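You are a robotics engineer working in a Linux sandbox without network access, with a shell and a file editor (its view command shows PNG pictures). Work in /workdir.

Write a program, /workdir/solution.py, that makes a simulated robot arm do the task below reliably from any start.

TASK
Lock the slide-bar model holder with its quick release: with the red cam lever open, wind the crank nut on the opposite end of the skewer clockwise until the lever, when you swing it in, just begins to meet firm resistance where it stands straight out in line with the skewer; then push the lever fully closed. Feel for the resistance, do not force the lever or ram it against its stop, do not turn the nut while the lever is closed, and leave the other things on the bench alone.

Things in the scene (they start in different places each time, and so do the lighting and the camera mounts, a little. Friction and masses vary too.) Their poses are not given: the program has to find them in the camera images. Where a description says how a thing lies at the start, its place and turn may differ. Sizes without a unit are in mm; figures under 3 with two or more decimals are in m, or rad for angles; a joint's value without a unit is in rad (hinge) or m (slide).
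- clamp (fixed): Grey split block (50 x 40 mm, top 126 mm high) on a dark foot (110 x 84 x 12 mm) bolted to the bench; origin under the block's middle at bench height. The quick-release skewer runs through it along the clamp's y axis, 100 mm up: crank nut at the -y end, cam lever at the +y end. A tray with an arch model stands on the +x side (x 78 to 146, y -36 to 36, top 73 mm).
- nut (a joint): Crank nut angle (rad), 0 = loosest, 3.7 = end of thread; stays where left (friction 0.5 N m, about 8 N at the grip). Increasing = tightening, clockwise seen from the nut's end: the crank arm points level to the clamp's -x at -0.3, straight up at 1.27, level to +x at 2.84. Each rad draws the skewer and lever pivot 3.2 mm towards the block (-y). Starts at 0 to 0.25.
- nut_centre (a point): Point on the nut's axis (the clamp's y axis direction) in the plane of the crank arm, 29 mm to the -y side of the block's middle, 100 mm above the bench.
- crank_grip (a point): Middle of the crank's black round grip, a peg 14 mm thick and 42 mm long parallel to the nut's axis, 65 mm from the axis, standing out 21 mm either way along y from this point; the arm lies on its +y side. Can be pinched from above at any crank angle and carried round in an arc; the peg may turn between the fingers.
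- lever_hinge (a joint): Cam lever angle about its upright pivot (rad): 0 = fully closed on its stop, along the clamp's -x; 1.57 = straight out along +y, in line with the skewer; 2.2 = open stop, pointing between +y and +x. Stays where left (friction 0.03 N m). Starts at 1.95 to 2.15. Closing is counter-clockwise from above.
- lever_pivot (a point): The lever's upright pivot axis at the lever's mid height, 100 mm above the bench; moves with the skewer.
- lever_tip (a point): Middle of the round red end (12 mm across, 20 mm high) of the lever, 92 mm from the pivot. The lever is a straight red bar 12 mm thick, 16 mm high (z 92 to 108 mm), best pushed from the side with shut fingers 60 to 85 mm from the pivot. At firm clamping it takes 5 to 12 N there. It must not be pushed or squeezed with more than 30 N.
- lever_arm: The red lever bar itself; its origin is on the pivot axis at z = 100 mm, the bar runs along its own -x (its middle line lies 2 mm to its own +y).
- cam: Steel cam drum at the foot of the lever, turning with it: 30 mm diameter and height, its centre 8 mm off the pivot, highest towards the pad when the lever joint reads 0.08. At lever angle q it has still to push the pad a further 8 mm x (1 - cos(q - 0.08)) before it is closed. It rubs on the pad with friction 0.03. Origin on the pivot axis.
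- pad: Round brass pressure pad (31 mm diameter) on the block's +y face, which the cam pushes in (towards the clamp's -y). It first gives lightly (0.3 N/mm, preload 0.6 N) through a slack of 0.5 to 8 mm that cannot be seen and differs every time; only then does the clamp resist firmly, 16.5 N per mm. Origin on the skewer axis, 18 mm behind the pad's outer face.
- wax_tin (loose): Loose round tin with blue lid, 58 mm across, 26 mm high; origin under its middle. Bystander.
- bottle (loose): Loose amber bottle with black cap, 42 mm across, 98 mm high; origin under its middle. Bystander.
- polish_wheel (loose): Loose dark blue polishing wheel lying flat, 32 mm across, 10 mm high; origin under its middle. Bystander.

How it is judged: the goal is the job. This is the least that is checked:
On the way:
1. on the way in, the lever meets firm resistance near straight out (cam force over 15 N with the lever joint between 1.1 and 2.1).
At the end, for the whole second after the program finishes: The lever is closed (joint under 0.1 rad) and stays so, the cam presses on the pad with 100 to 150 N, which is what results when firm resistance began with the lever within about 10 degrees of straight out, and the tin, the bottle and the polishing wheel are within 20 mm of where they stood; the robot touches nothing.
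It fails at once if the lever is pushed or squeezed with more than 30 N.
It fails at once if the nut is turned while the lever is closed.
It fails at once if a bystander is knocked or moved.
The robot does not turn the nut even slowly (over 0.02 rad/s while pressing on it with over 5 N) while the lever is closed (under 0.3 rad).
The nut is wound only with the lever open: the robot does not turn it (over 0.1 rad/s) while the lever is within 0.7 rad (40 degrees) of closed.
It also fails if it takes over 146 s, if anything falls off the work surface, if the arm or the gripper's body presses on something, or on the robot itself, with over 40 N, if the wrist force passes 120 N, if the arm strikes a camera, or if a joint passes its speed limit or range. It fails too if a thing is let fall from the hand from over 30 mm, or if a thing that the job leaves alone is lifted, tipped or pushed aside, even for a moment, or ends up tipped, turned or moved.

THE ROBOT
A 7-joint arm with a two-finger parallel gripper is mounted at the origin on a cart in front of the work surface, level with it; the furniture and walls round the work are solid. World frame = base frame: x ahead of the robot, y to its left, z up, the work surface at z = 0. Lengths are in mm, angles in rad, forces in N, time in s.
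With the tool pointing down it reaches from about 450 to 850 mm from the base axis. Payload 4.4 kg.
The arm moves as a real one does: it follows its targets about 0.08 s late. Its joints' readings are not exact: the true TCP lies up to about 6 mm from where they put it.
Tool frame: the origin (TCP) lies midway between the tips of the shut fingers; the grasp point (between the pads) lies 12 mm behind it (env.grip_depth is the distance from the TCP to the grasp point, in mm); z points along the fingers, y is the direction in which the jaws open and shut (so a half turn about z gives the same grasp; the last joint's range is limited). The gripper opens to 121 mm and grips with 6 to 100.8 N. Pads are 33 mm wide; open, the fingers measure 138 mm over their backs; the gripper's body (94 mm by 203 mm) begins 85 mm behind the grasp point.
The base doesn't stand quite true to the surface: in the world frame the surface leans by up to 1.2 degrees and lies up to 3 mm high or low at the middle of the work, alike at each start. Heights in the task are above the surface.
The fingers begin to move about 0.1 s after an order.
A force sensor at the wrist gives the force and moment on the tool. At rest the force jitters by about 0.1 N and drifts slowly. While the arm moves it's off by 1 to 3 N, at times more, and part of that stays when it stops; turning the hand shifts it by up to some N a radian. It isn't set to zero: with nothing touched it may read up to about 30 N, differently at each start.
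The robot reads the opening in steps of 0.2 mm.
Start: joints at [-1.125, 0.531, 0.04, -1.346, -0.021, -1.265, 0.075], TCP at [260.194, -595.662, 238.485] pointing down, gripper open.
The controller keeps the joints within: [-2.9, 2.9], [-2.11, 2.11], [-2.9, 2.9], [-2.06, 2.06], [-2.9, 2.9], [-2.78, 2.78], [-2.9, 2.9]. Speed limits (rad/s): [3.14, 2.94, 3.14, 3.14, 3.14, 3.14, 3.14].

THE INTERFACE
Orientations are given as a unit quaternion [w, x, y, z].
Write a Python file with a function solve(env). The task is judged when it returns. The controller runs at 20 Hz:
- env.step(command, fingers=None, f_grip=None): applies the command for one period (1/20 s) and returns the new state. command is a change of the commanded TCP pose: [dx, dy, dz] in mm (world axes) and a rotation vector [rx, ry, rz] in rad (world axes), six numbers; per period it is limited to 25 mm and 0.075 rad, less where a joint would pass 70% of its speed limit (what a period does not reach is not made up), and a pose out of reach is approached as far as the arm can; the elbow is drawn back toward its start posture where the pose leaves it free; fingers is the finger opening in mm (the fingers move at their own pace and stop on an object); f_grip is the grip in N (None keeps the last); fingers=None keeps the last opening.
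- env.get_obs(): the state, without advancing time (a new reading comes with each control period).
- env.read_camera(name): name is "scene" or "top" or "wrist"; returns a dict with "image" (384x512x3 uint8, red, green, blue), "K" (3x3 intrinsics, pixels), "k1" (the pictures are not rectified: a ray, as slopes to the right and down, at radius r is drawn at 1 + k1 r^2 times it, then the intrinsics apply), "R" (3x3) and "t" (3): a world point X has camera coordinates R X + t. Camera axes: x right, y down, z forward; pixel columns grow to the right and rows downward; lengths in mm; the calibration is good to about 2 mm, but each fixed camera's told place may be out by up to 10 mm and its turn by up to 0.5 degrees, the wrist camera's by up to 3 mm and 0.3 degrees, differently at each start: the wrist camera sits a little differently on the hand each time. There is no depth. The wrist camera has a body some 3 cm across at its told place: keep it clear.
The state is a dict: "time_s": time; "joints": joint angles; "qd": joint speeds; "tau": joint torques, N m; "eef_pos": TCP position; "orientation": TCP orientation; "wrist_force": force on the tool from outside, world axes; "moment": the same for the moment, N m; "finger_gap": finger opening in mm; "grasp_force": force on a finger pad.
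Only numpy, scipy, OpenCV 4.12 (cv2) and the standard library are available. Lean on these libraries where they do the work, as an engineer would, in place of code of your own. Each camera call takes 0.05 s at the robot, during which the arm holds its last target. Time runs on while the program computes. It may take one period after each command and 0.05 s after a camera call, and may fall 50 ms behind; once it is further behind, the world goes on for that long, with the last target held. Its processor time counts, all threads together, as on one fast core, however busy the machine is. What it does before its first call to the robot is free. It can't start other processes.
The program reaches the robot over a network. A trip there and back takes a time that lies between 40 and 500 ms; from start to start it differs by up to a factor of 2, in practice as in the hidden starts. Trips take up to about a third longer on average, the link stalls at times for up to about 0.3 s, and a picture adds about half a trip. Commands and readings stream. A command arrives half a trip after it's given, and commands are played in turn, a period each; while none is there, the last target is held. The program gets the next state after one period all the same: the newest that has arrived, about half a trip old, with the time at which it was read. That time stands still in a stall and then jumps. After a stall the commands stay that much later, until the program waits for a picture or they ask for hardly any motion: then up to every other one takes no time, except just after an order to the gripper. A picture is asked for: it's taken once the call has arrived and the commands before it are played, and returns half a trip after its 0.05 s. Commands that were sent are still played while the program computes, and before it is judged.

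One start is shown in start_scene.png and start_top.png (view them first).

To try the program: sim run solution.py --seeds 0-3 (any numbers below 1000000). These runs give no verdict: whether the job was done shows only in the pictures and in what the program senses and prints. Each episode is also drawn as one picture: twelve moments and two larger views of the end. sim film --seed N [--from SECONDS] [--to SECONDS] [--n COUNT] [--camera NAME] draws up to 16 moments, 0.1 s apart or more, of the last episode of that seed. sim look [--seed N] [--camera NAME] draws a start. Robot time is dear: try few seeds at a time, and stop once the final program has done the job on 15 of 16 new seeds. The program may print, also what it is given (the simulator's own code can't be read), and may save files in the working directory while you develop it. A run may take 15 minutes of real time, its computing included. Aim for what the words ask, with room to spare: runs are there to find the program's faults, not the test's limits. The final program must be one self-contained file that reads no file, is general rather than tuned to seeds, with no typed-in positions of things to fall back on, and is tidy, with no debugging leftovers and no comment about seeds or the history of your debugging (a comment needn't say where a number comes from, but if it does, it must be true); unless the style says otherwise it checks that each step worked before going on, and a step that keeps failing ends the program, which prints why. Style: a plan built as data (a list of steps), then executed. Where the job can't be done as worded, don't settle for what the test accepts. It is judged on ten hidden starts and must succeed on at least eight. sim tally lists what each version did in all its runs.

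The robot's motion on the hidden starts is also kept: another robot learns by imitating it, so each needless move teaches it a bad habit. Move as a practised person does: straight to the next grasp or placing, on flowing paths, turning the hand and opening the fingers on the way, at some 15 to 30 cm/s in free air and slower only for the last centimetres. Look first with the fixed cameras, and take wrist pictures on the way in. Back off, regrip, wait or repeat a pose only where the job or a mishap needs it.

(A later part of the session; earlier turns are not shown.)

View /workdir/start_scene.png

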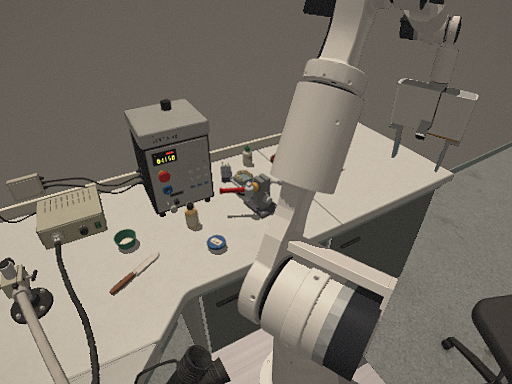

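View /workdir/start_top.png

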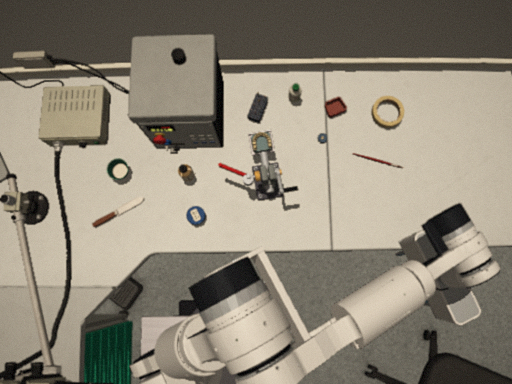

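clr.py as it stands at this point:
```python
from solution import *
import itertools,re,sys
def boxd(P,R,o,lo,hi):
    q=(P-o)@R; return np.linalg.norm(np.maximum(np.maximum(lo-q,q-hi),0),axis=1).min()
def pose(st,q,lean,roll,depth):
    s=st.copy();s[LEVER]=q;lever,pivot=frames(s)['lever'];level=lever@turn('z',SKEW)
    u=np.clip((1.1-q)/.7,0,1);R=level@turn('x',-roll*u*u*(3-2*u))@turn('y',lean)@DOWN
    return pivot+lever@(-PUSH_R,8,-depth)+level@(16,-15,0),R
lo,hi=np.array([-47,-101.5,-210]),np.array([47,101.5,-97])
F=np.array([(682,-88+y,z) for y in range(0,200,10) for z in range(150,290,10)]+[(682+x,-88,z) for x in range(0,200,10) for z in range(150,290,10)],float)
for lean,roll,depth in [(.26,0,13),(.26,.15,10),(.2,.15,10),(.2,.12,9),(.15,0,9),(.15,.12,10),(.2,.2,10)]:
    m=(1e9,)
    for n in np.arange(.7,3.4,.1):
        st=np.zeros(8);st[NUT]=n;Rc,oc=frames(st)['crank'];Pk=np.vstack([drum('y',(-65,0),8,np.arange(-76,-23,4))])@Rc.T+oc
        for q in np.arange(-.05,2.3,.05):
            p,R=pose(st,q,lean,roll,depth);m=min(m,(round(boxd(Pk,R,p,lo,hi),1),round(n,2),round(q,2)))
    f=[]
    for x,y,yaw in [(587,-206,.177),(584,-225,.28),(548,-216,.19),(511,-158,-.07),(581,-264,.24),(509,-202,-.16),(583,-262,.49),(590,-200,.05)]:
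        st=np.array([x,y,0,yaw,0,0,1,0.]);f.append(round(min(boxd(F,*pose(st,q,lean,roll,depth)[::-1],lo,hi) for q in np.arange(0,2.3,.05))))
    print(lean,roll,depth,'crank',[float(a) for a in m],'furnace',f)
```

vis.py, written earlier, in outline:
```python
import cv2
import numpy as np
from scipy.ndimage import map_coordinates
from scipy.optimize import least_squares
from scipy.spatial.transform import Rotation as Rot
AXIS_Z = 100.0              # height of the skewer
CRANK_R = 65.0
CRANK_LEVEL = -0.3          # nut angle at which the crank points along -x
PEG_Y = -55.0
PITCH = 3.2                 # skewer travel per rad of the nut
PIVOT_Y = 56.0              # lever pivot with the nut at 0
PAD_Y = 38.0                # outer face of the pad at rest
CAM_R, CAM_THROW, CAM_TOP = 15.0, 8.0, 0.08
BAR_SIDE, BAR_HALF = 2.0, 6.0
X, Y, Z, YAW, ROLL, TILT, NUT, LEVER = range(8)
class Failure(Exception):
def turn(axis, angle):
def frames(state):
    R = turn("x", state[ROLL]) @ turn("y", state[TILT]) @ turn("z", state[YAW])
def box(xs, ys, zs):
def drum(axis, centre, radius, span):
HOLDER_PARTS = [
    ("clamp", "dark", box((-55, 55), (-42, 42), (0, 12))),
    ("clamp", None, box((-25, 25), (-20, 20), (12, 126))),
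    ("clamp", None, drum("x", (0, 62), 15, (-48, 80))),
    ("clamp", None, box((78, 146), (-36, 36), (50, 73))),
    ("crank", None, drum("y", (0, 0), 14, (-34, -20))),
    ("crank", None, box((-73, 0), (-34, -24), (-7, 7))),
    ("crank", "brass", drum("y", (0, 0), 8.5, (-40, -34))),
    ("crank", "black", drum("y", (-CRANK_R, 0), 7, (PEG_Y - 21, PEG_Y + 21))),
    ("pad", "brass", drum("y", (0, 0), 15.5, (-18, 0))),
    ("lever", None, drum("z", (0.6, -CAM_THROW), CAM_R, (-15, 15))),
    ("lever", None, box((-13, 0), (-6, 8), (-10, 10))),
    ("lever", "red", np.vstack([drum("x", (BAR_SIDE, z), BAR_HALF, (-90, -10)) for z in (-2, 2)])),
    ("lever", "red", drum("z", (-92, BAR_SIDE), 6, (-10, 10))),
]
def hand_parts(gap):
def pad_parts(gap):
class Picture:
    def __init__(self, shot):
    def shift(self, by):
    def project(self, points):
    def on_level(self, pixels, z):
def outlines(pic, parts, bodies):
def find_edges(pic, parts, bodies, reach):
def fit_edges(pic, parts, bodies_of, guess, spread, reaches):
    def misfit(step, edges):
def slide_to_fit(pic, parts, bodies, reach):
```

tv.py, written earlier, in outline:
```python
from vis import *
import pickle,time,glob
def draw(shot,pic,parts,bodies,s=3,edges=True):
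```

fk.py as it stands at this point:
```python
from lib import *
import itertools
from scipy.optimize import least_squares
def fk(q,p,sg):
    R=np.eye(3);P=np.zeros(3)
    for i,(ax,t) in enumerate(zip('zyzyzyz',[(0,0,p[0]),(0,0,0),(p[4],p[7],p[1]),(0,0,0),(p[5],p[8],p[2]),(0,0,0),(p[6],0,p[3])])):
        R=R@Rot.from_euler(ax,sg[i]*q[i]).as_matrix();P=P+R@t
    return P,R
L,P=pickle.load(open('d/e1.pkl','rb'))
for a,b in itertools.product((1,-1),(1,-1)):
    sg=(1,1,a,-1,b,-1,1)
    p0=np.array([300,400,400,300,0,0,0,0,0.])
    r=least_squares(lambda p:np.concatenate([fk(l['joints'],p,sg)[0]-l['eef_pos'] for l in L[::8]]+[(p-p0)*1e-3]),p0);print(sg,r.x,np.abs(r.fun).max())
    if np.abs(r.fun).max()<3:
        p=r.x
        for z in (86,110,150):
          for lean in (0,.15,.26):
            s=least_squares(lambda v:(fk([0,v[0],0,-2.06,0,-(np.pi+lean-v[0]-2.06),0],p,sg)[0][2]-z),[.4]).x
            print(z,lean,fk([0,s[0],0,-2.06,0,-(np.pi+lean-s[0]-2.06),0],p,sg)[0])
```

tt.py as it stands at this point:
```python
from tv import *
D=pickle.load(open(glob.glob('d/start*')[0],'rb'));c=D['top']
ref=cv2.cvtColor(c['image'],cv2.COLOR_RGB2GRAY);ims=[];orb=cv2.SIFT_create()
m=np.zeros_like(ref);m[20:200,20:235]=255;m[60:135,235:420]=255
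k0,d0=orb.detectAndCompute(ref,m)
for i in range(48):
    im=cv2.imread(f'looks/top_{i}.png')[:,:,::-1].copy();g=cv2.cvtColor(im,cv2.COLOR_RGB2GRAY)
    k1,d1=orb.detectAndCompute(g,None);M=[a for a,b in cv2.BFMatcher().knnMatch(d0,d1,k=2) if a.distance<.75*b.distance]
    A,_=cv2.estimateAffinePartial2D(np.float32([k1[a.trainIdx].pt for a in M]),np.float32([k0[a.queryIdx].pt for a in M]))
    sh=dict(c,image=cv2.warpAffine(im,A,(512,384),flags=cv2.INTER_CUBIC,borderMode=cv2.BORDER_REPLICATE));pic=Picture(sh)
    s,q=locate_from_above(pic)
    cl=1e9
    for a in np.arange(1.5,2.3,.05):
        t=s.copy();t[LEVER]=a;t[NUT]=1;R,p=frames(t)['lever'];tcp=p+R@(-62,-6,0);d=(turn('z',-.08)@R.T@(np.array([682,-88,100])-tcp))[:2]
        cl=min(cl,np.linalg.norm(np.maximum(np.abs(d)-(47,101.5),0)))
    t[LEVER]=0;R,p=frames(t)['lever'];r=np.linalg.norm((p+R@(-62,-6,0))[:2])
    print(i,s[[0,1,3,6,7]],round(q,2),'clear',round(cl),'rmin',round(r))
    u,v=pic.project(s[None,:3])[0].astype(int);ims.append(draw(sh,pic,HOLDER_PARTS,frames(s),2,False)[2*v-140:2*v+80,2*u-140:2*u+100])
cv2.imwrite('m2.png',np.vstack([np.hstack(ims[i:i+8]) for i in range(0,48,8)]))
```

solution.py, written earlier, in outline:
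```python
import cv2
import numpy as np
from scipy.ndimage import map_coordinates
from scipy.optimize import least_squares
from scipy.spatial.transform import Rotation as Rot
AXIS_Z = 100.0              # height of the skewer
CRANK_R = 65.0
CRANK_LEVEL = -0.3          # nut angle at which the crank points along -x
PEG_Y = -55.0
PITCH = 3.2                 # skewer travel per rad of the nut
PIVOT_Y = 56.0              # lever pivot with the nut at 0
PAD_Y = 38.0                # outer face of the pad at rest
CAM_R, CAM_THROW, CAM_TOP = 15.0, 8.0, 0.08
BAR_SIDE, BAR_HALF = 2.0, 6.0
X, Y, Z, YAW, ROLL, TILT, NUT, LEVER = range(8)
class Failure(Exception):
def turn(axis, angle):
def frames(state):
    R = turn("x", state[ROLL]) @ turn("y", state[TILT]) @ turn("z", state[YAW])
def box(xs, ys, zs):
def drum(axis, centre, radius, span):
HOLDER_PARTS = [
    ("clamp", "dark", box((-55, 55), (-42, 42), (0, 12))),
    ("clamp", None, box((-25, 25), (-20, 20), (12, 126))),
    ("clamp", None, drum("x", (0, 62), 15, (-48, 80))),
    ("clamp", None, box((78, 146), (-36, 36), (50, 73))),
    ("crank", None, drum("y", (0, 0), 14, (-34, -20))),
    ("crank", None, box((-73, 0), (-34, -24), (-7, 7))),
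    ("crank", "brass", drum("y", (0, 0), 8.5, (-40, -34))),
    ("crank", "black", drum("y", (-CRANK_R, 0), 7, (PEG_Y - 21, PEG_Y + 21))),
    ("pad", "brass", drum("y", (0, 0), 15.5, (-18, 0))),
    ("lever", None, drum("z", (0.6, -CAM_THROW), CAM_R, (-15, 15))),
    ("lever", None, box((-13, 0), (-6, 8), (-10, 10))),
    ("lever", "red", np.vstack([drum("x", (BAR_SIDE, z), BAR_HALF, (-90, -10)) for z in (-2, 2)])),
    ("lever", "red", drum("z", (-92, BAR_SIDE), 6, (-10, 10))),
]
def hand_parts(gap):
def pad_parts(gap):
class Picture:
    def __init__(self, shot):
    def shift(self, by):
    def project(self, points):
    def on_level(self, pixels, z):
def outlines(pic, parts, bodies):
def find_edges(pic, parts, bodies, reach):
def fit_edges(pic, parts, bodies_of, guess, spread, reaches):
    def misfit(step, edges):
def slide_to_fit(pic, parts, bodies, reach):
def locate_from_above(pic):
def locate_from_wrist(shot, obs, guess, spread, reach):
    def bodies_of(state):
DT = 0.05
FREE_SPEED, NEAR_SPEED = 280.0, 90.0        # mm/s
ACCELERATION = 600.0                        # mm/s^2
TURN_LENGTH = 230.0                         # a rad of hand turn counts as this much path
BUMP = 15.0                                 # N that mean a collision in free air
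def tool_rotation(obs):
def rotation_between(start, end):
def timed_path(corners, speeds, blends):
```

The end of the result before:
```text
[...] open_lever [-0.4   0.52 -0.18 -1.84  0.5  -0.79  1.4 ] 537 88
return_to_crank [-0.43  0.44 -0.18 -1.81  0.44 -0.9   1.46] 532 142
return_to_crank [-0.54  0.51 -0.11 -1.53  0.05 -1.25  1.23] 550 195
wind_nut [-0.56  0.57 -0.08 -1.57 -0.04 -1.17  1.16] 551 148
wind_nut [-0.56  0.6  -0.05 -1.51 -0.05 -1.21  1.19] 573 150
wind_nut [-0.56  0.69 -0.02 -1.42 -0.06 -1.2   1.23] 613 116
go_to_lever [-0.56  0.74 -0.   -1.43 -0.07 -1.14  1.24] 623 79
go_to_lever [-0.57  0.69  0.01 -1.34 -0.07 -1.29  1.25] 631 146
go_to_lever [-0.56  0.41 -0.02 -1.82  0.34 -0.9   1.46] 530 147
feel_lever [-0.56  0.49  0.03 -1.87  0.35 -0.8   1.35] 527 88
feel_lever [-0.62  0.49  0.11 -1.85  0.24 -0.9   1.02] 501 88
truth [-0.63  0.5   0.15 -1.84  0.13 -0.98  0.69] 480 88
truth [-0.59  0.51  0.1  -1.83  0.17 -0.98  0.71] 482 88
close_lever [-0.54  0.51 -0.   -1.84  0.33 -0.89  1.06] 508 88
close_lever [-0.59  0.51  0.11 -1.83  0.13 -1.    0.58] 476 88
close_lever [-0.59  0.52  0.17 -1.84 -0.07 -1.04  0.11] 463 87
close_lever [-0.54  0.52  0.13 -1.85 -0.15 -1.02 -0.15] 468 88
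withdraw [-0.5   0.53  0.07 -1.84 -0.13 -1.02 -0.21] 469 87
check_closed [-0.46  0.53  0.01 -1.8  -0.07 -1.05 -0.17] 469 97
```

```bash
cd /workdir; cat > clr.py <<'E'
from solution import *
def boxd(P,R,o,lo,hi):
    q=(P-o)@R; return np.linalg.norm(np.maximum(np.maximum(lo-q,q-hi),0),axis=1).min()
def pose(st,q,lean,roll,depth):
    s=st.copy();s[LEVER]=q;lever,pivot=frames(s)['lever'];level=lever@turn('z',SKEW)
    R=level@turn('x',-roll)@turn('y',lean)@DOWN
    return pivot+lever@(-PUSH_R,8,-depth)+level@(16,-15,0),R
lo,hi=np.array([-47,-101.5,-210]),np.array([47,101.5,-97])
F=np.array([(682,-88+y,z) for y in range(0,200,5) for z in range(150,290,10)]+[(682+x,-88,z) for x in range(0,200,5) for z in range(150,290,10)],float)
Q=np.arange(0,2.35,.15);print(' '*14,np.round(Q,2))
np.set_printoptions(linewidth=200)
for lean,roll in [(.26,0),(.13,0),(0,0),(.2,.15),(.2,-.15),(.26,-.25)]:
    print('lean',lean,'roll',roll)
    c=[]
    for q in Q:
        m=1e9
        for n in np.arange(.7,3.4,.1):
            st=np.zeros(8);st[NUT]=n;Rc,oc=frames(st)['crank'];Pk=drum('y',(-65,0),8,np.arange(-76,-23,4))@Rc.T+oc
            p,R=pose(st,q,lean,roll,10);m=min(m,boxd(Pk,R,p,lo,hi))
        c.append(round(m))
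    print('  crank  ',np.array(c))
    for x,y,yaw in [(587,-206,.177),(590,-200,.05)]:
        st=np.array([x,y,0,yaw,0,0,1,0.]);print('  furnace',np.array([round(boxd(F,*pose(st,q,lean,roll,10)[::-1],lo,hi)) for q in Q]))
E
python3 clr.py; cat > e2.py <<'E'
import sys; sys.path.insert(0,'/workdir')
import pickle,numpy as np
from vis import *
def solve(env):
    D={n:env.read_camera(n) for n in ('top','scene')}
    s=locate_from_above(Picture(D['top']));print(s);pickle.dump(D,open('d/fix_%d.pkl'%s[0][0],'wb'))
E
sim run e2.py --seeds 44; ls d
```

```text
               [0.   0.15 0.3  0.45 0.6  0.75 0.9  1.05 1.2  1.35 1.5  1.65 1.8  1.95
 2.1  2.25]
lean 0.26 roll 0
  crank   [ 1  0  0  1  6 13 23 34 44 54 61 63 57 48 38 28]
  furnace [78 71 60 46 33 22 16 21 23 23 20 14  6  0 12 23]
  furnace [62 53 38 25 14  5  9 11 12  9  4  0  0  2 12 20]
lean 0.13 roll 0
  crank   [ 7  8 10 13 19 27 37 47 57 67 75 76 70 62 52 42]
  furnace [104  97  86  72  58  45  34  25  23  23  20  14   6   0   0  10]
  furnace [88 79 64 51 38 26 16 11 12  9  4  0  0  0  0  7]
lean 0 roll 0
  crank   [14 16 20 25 32 40 51 61 71 81 88 90 84 76 66 56]
  furnace [131 123 112  97  82  68  54  42  31  23  20  14   6   0   0   0]
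  furnace [114 105  90  75  60  47  34  23  13   9   4   0   0   0   0   0]
lean 0.2 roll 0.15
  crank   [15 15 16 19 23 29 37 46 55 63 69 69 61 51 40 28]
  furnace [90 83 70 52 34 19  5  0  0  0  0  0  0  0  6 17]
  furnace [74 63 45 27 11  0  0  0  0  0  0  0  0  0  6 14]
lean 0.2 roll -0.15
  crank   [ 0  0  0  0  2 12 25 37 48 58 67 70 66 59 51 43]
  furnace [91 84 76 66 57 51 46 40 37 38 35 30 22 11  6 17]
  furnace [75 68 58 48 41 36 31 26 26 24 20 13  3  0  6 14]
lean 0.26 roll -0.25
  crank   [ 0  0  0  0  0  4 17 29 40 51 59 64 62 56 49 42]
  furnace [80 74 68 63 60 57 51 47 47 48 46 41 34 24 16 23]
  furnace [65 58 52 49 46 41 36 35 36 35 31 25 16  6 12 20]
seed 44: ran (2.64 s, 0.05 s of it while the program computed)
  peaks (forces smoothed over 0.04 s; joint_speed as a share of its limit): {'wrist_N': 0.03, 'joint_speed': 0.0}
  printed:
    (array([ 5.91765185e+02, -2.03317152e+02, -2.90059547e-02,  1.91741062e-01,
            7.86085738e-05, -3.73434722e-04,  1.22179383e-01,  2.08731992e+00]), np.float64(0.9444444444444444))
1 run
e1.pkl
fix_591.pkl
run_2261047.pkl
start_25512854.pkl
```

```bash
cd /workdir; python3 -c "
from tv import *
D=pickle.load(open('d/fix_591.pkl','rb'));ims=[]
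for n,(v,u) in (('top',(20,100)),('scene',(80,100))):
    sh=D[n];pic=Picture(sh);im=cv2.resize(sh['image'][:,:,::-1],None,fx=5,fy=5,interpolation=cv2.INTER_CUBIC);im=(255*(im/255)**.7).astype(np.uint8)
    B=box((682,915),(-88,150),(0,275));uv=((pic.project(B)+.5)*5).astype(int)
    for i in range(8):
        for b in (1,2,4):
            if i&b: cv2.line(im,tuple(uv[i]),tuple(uv[i^b]),(0,255,0),1)
    ims.append(im[v*5:v*5+900,u*5:u*5+1000])
cv2.imwrite('m.png',np.hstack(ims))"
```

View /workdir/m.png

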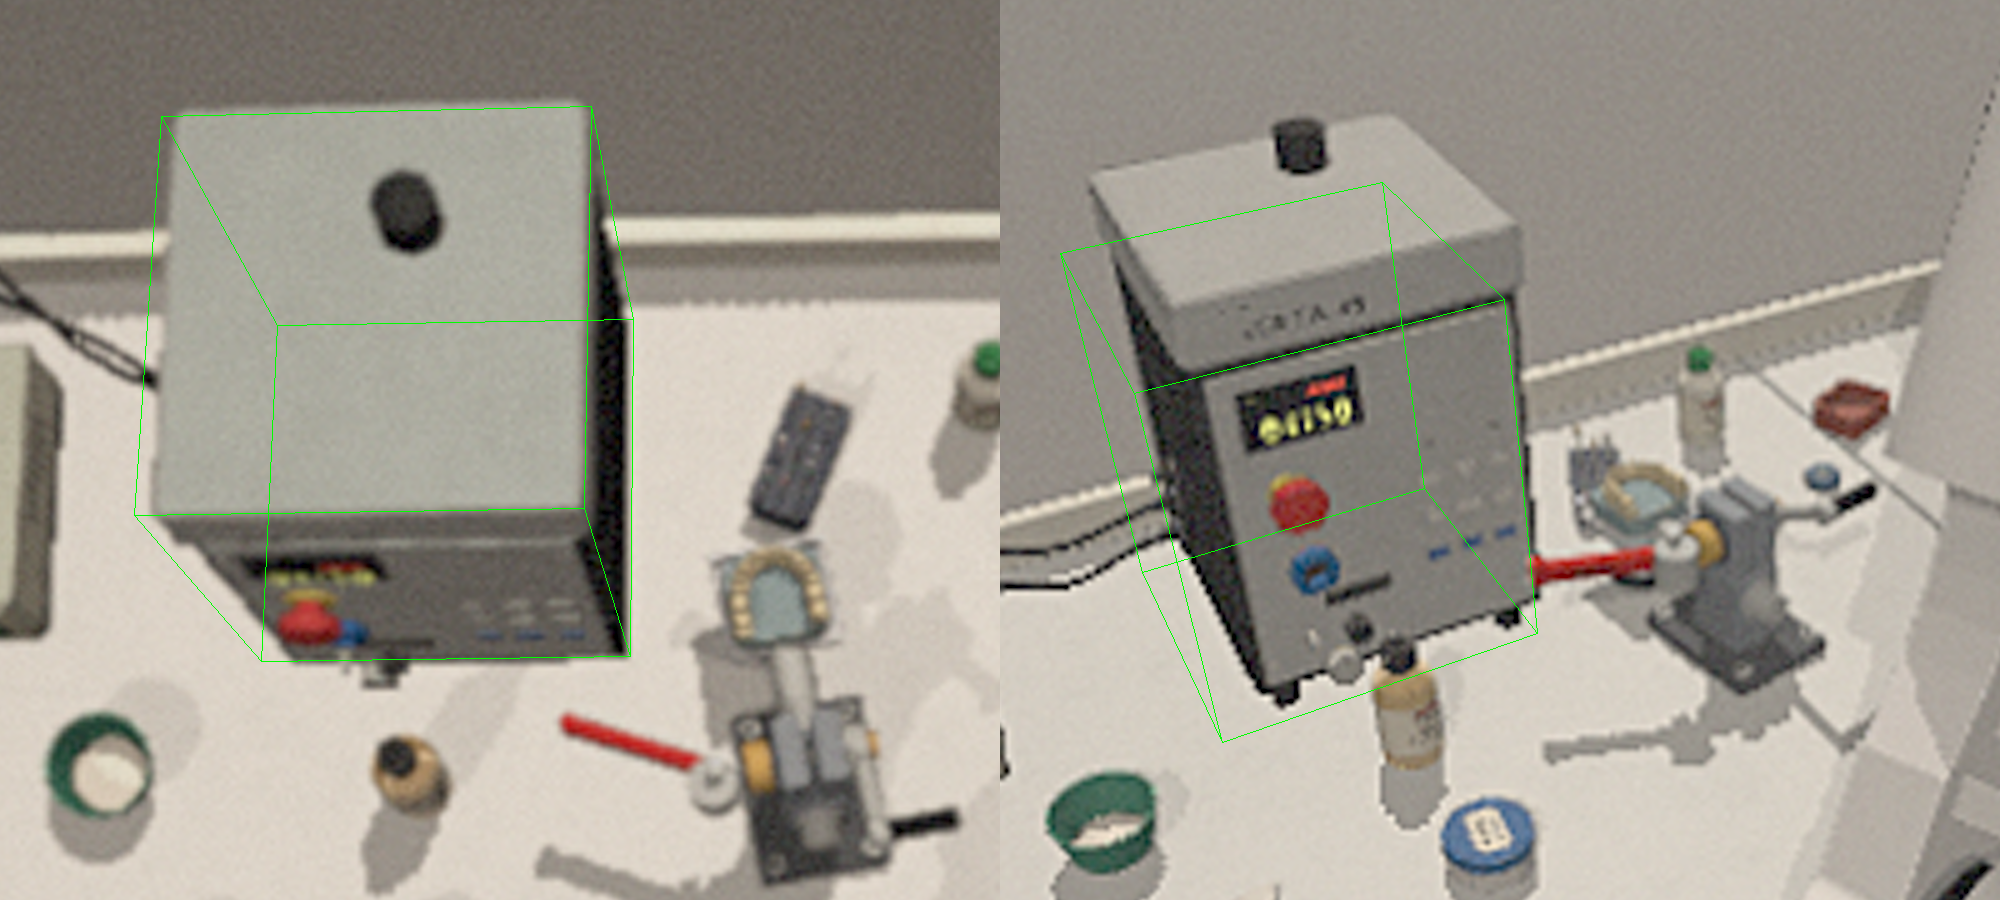

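```bash
cd /workdir; python3 -c "
from tv import *
D=pickle.load(open('d/fix_591.pkl','rb'));T,S=Picture(D['top']),Picture(D['scene'])
for a,b in [((585,508),(1520,227)),((153,516),(1170,308)),((628,656),(1535,597)),((580,100),(1394,114)),((566,722),(1535,570))]:
    r=least_squares(lambda X:np.r_[T.project(X[None])[0]-(np.array(a)/5+(99.5,19.5)),S.project(X[None])[0]-((np.array(b)-(1000,0))/5+(99.5,79.5))],[600,0,100.]);print(r.x,r.fun)
"; sim film --seed 0 --from 10 --to 36 --n 6 --camera top; sim look --seed 5 --camera scene
```

```text
[661.329 -94.773 331.889] [-0.026 -0.015  0.037  0.008]
[660.693 122.117 332.525] [-0.166 -0.071  0.196  0.048]
[672.368 -88.233  39.118] [-0.651 -0.408  0.882  0.166]
[881.053 -90.347 339.494] [ 0.402  0.209 -0.61  -0.142]
[609.172 -61.758 113.139] [ 0.211  0.131 -0.278 -0.053]
picture: /workdir/pics/part_0_0.png
picture: /workdir/pics/look_55.png
```

View /workdir/pics/part_0_0.png

```bash
cd /workdir; python3 -c "
from tv import *
D=pickle.load(open(glob.glob('d/start*')[0],'rb'));o=D['obs'];R=Rot.from_quat(o['orientation'],scalar_first=True).as_matrix();ims=[]
for n,(v,u) in (('top',(170,362)),('scene',(0,362))):
    sh=D[n];pic=Picture(sh);im=cv2.resize(sh['image'][:,:,::-1],None,fx=6,fy=6,interpolation=cv2.INTER_CUBIC)
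    B=box((-47,47),(-101,101),(-97,-210))@R.T+o['eef_pos'];uv=((pic.project(B)+.5)*6).astype(int)
    for i in range(8):
        for b in (1,2,4):
            if i&b: cv2.line(im,tuple(uv[i]),tuple(uv[i^b]),(0,255,0),1)
    for z in range(0,600,50): cv2.circle(im,tuple(((pic.project((o['eef_pos']-R[:,2]*z)[None])[0]+.5)*6).astype(int)),3,(0,0,255),-1)
    cv2.circle(im,tuple(((pic.project((o['eef_pos']+R@(85,-8,-211))[None])[0]+.5)*6).astype(int)),5,(255,0,0),-1)
    ims.append(im[v*6:v*6+1100,u*6:u*6+900])
cv2.imwrite('m.png',np.hstack(ims))"
```

View /workdir/m.png

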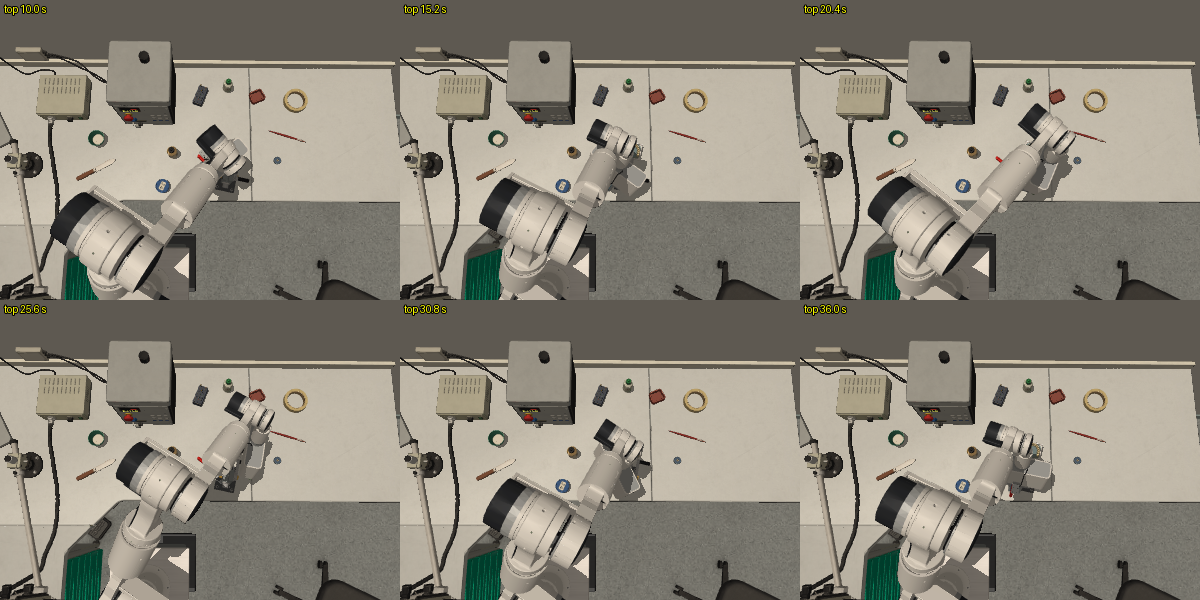

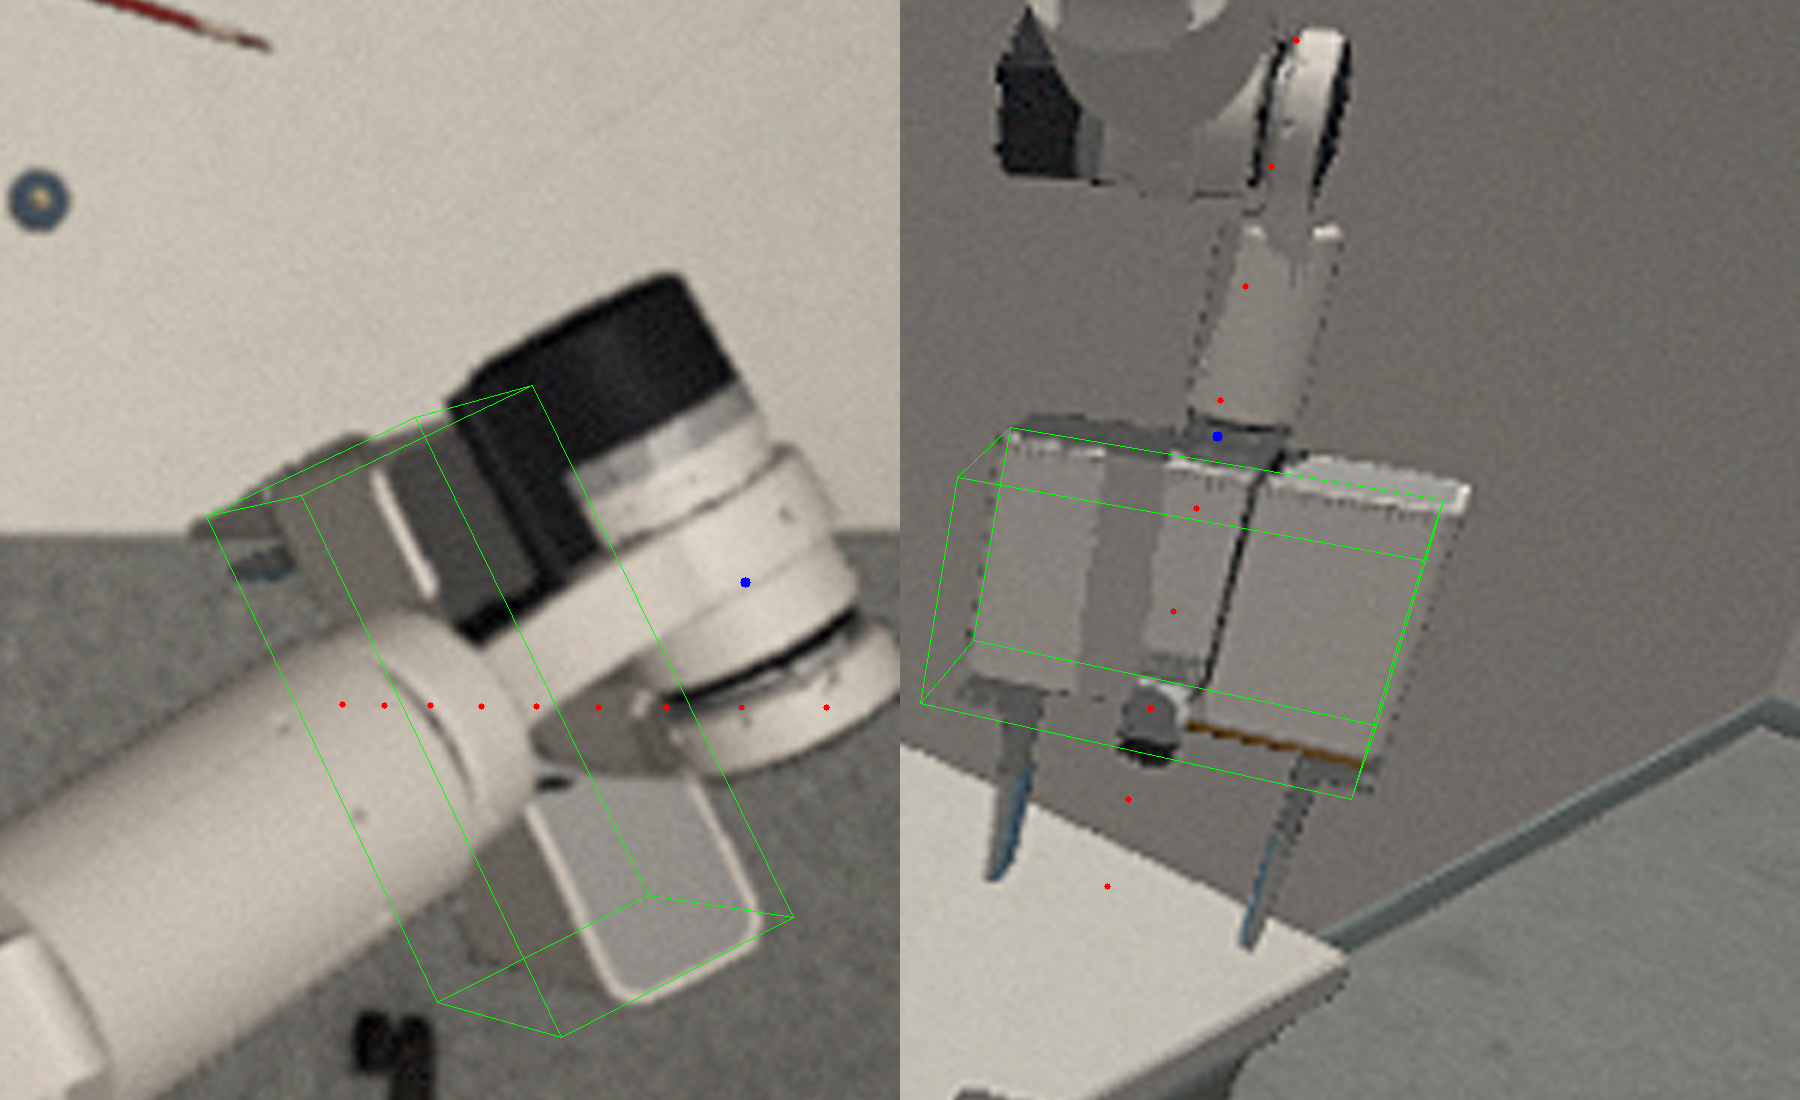

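```bash
cd /workdir; cat > fk.py <<'E'
from solution import *
import pickle,itertools
np.set_printoptions(precision=2,suppress=True,linewidth=200)
def chain(q,sg):
    R=np.eye(3);Rs=[R]
    for i,ax in enumerate('zyzyzyz'): R=R@turn(ax,sg[i]*q[i]);Rs.append(R)
    return Rs
if __name__=='__main__':
  L=pickle.load(open('d/e1.pkl','rb'))[0]+pickle.load(open('d/run_2261047.pkl','rb'))[0];L=L[::4]
  for a,b,c in itertools.product((1,-1),repeat=3):
    sg=(1,1,a,-1,b,-1,c);Rs=[chain(l['joints'],sg) for l in L]
    E=Rot.from_matrix([r[-1].T@tool_rotation(l) for r,l in zip(Rs,L)]);e=(E*E.mean().inv()).magnitude().max()
    A=np.vstack([np.hstack(r) for r in Rs]);y=np.concatenate([l['eef_pos'] for l in L]);x=np.linalg.lstsq(A,y,rcond=1e-6)[0]
    print(sg,round(e,4),np.abs(A@x-y).max())
    if e<.01: print(x.reshape(-1,3));pickle.dump((sg,x,E.mean().as_matrix()),open('d/fk.pkl','wb'))
E
python3 fk.py
```

```text
(1, 1, 1, -1, 1, -1, 1) 0.0 1.6484591469634324e-12
[[ -0.     0.   143.49]
 [  0.    41.34 143.49]
 [  0.    41.34 260.48]
 [ -0.   -35.16 260.48]
 [  0.   -35.16 200.04]
 [  0.   -25.22 200.04]
 [  0.   -25.22 187.91]
 [  0.    -0.   187.91]]
(1, 1, 1, -1, 1, -1, -1) 2.4661 6.821210263296962e-13
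(1, 1, 1, -1, -1, -1, 1) 0.8558 27.675850753154236
(1, 1, 1, -1, -1, -1, -1) 2.7512 27.27007666460696
(1, 1, -1, -1, 1, -1, 1) 0.6792 31.33802540944646
(1, 1, -1, -1, 1, -1, -1) 2.7747 28.32982437035787
(1, 1, -1, -1, -1, -1, 1) 1.0345 43.71184236459749
(1, 1, -1, -1, -1, -1, -1) 3.0107 46.11411020627338
```

```bash
cd /workdir; python3 tt.py | sed 's/[][]/ /g' | awk '{print $2,$3,$4}' > starts.txt; cat > clr.py <<'E'
from fk import *
sg,xk,E=pickle.load(open('d/fk.pkl','rb'));q0=np.array([-1.125,.531,.04,-1.346,-.021,-1.265,.075])
def FK(q):
    Rs=chain(q,sg);return np.hstack(Rs)@xk,Rs[-1]@E
def IK(p,R):
    def f(q):
        a,b=FK(q);return np.r_[a-p,300*rotation_between(R,b),(q-q0)[2]*3]
    return least_squares(f,[-.5,.5,0,-1.7,0,-1,1],method='lm').x
def boxd(P,R,o,lo,hi):
    q=(P-o)@R; return np.linalg.norm(np.maximum(np.maximum(lo-q,q-hi),0),axis=1).min()
def pose(st,q,lean,ro,rc=.2,h=8):
    s=st.copy();s[LEVER]=q;lever,pivot=frames(s)['lever'];u=np.clip((q-.2)/.9,0,1);roll=rc+(ro-rc)*u*u*(3-2*u)
    R=lever@turn('z',SKEW)@turn('x',-roll)@turn('y',lean)@DOWN
    return pivot+lever@(-77,8+8*abs(roll),0)-R@(-16,-15,-h),R
lo,hi=np.array([-47,-101.5,-210]),np.array([47,101.5,-97])
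def wall(x,y,zs): return [(x,y+a,z) for a in range(0,200,5) for z in zs]+[(x+a,y,z) for a in range(0,200,5) for z in zs]
F=np.array(wall(672,-88,range(150,280,10))+wall(661,-95,range(280,336,9)),float)
Q=np.arange(0,2.31,.1)
S=np.r_[np.loadtxt('starts.txt'),[(592,-203,.19),(595,-195,0),(430,-170,-.2)]]
for lean in (.26,.33):
  print('lean',lean)
  for ro in (0,-.3):
    c=[]
    for q in Q:
        m=1e9
        for n in np.arange(.7,3.4,.1):
            st=np.zeros(8);st[NUT]=n;Rc,oc=frames(st)['crank'];Pk=drum('y',(-65,0),8,np.arange(-76,-23,4))@Rc.T+oc
            p,R=pose(st,q,lean,ro);m=min(m,boxd(Pk,R,p,lo,hi))
        c.append(round(m))
    print('  crank  ',ro,np.array(c))
  for i,(x,y,yaw) in enumerate(S):
    st=np.array([x,y,0,yaw,0,0,1,0.]);ro=np.interp(np.hypot(x,y),(500,610),(0,-.3))
    cl=[min(boxd(F,R,p-R[:,2]*b,lo,hi) for b in ((0,45) if q>2 else (0,))) for q in Q for p,R in [pose(st,q,lean,ro)]]
    st[NUT]=2.5;J=np.array([IK(*pose(st,q,lean,ro)) for q in Q[::3]]);j=Job.__new__(Job);j.holder=st;Jc=IK(*j.peg_pose(0))
    if min(cl)<30 or J[:,3].min()<-1.98 or Jc[3]<-1.95: print(i,round(x),round(y),yaw,'ro %.2f furnace %.0f at %.1f  q4 %.2f at %.1f q7 %.2f crank q4 %.2f'%(ro,min(cl),Q[np.argmin(cl)],J[:,3].min(),Q[::3][J[:,3].argmin()],J[:,6].max(),Jc[3]))
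E
python3 clr.py
```

```text
lean 0.26
  crank   0 [17 17 17 16 16 15 16 17 20 25 32 39 46 53 59 63 65 64 59 53 47 40 33 26]
  crank   -0.3 [17 17 17 15 12  8  5  5 11 18 25 33 40 47 54 59 64 65 63 59 54 49 44 39]
28 480 -270 0.198 ro -0.14 furnace 120 at 2.0  q4 -2.00 at 0.0 q7 1.04 crank q4 -1.70
39 456 -177 -0.182 ro 0.00 furnace 80 at 2.0  q4 -1.99 at 2.1 q7 1.67 crank q4 -1.92
44 587 -206 0.177 ro -0.30 furnace 8 at 2.1  q4 -1.92 at 2.1 q7 1.11 crank q4 -1.51
47 584 -225 0.281 ro -0.30 furnace 25 at 2.1  q4 -1.90 at 2.1 q7 0.93 crank q4 -1.48
48 592 -203 0.19 ro -0.30 furnace 3 at 2.1  q4 -1.91 at 2.1 q7 1.11 crank q4 -1.49
49 595 -195 0.0 ro -0.30 furnace 0 at 0.5  q4 -1.91 at 2.1 q7 1.45 crank q4 -1.52
50 430 -170 -0.2 ro 0.00 furnace 103 at 2.0  q4 -2.06 at 2.1 q7 1.67 crank q4 -1.99
lean 0.33
  crank   0 [12 11 10 10  9  8  8 10 13 18 26 33 40 46 52 56 57 56 53 47 40 33 26 19]
  crank   -0.3 [12 11 10  9  5  1  0  0  4 10 17 25 32 39 45 51 55 57 56 52 47 42 37 32]
39 456 -177 -0.182 ro 0.00 furnace 81 at 0.8  q4 -2.00 at 2.1 q7 1.52 crank q4 -1.92
44 587 -206 0.177 ro -0.30 furnace 6 at 0.7  q4 -1.90 at 2.1 q7 0.95 crank q4 -1.51
47 584 -225 0.281 ro -0.30 furnace 22 at 0.6  q4 -1.88 at 2.1 q7 0.80 crank q4 -1.48
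48 592 -203 0.19 ro -0.30 furnace 2 at 0.7  q4 -1.89 at 2.1 q7 0.94 crank q4 -1.49
49 595 -195 0.0 ro -0.30 furnace 0 at 0.4  q4 -1.90 at 2.1 q7 1.22 crank q4 -1.52
50 430 -170 -0.2 ro 0.00 furnace 105 at 0.7  q4 -2.07 at 2.1 q7 1.51 crank q4 -1.99
```

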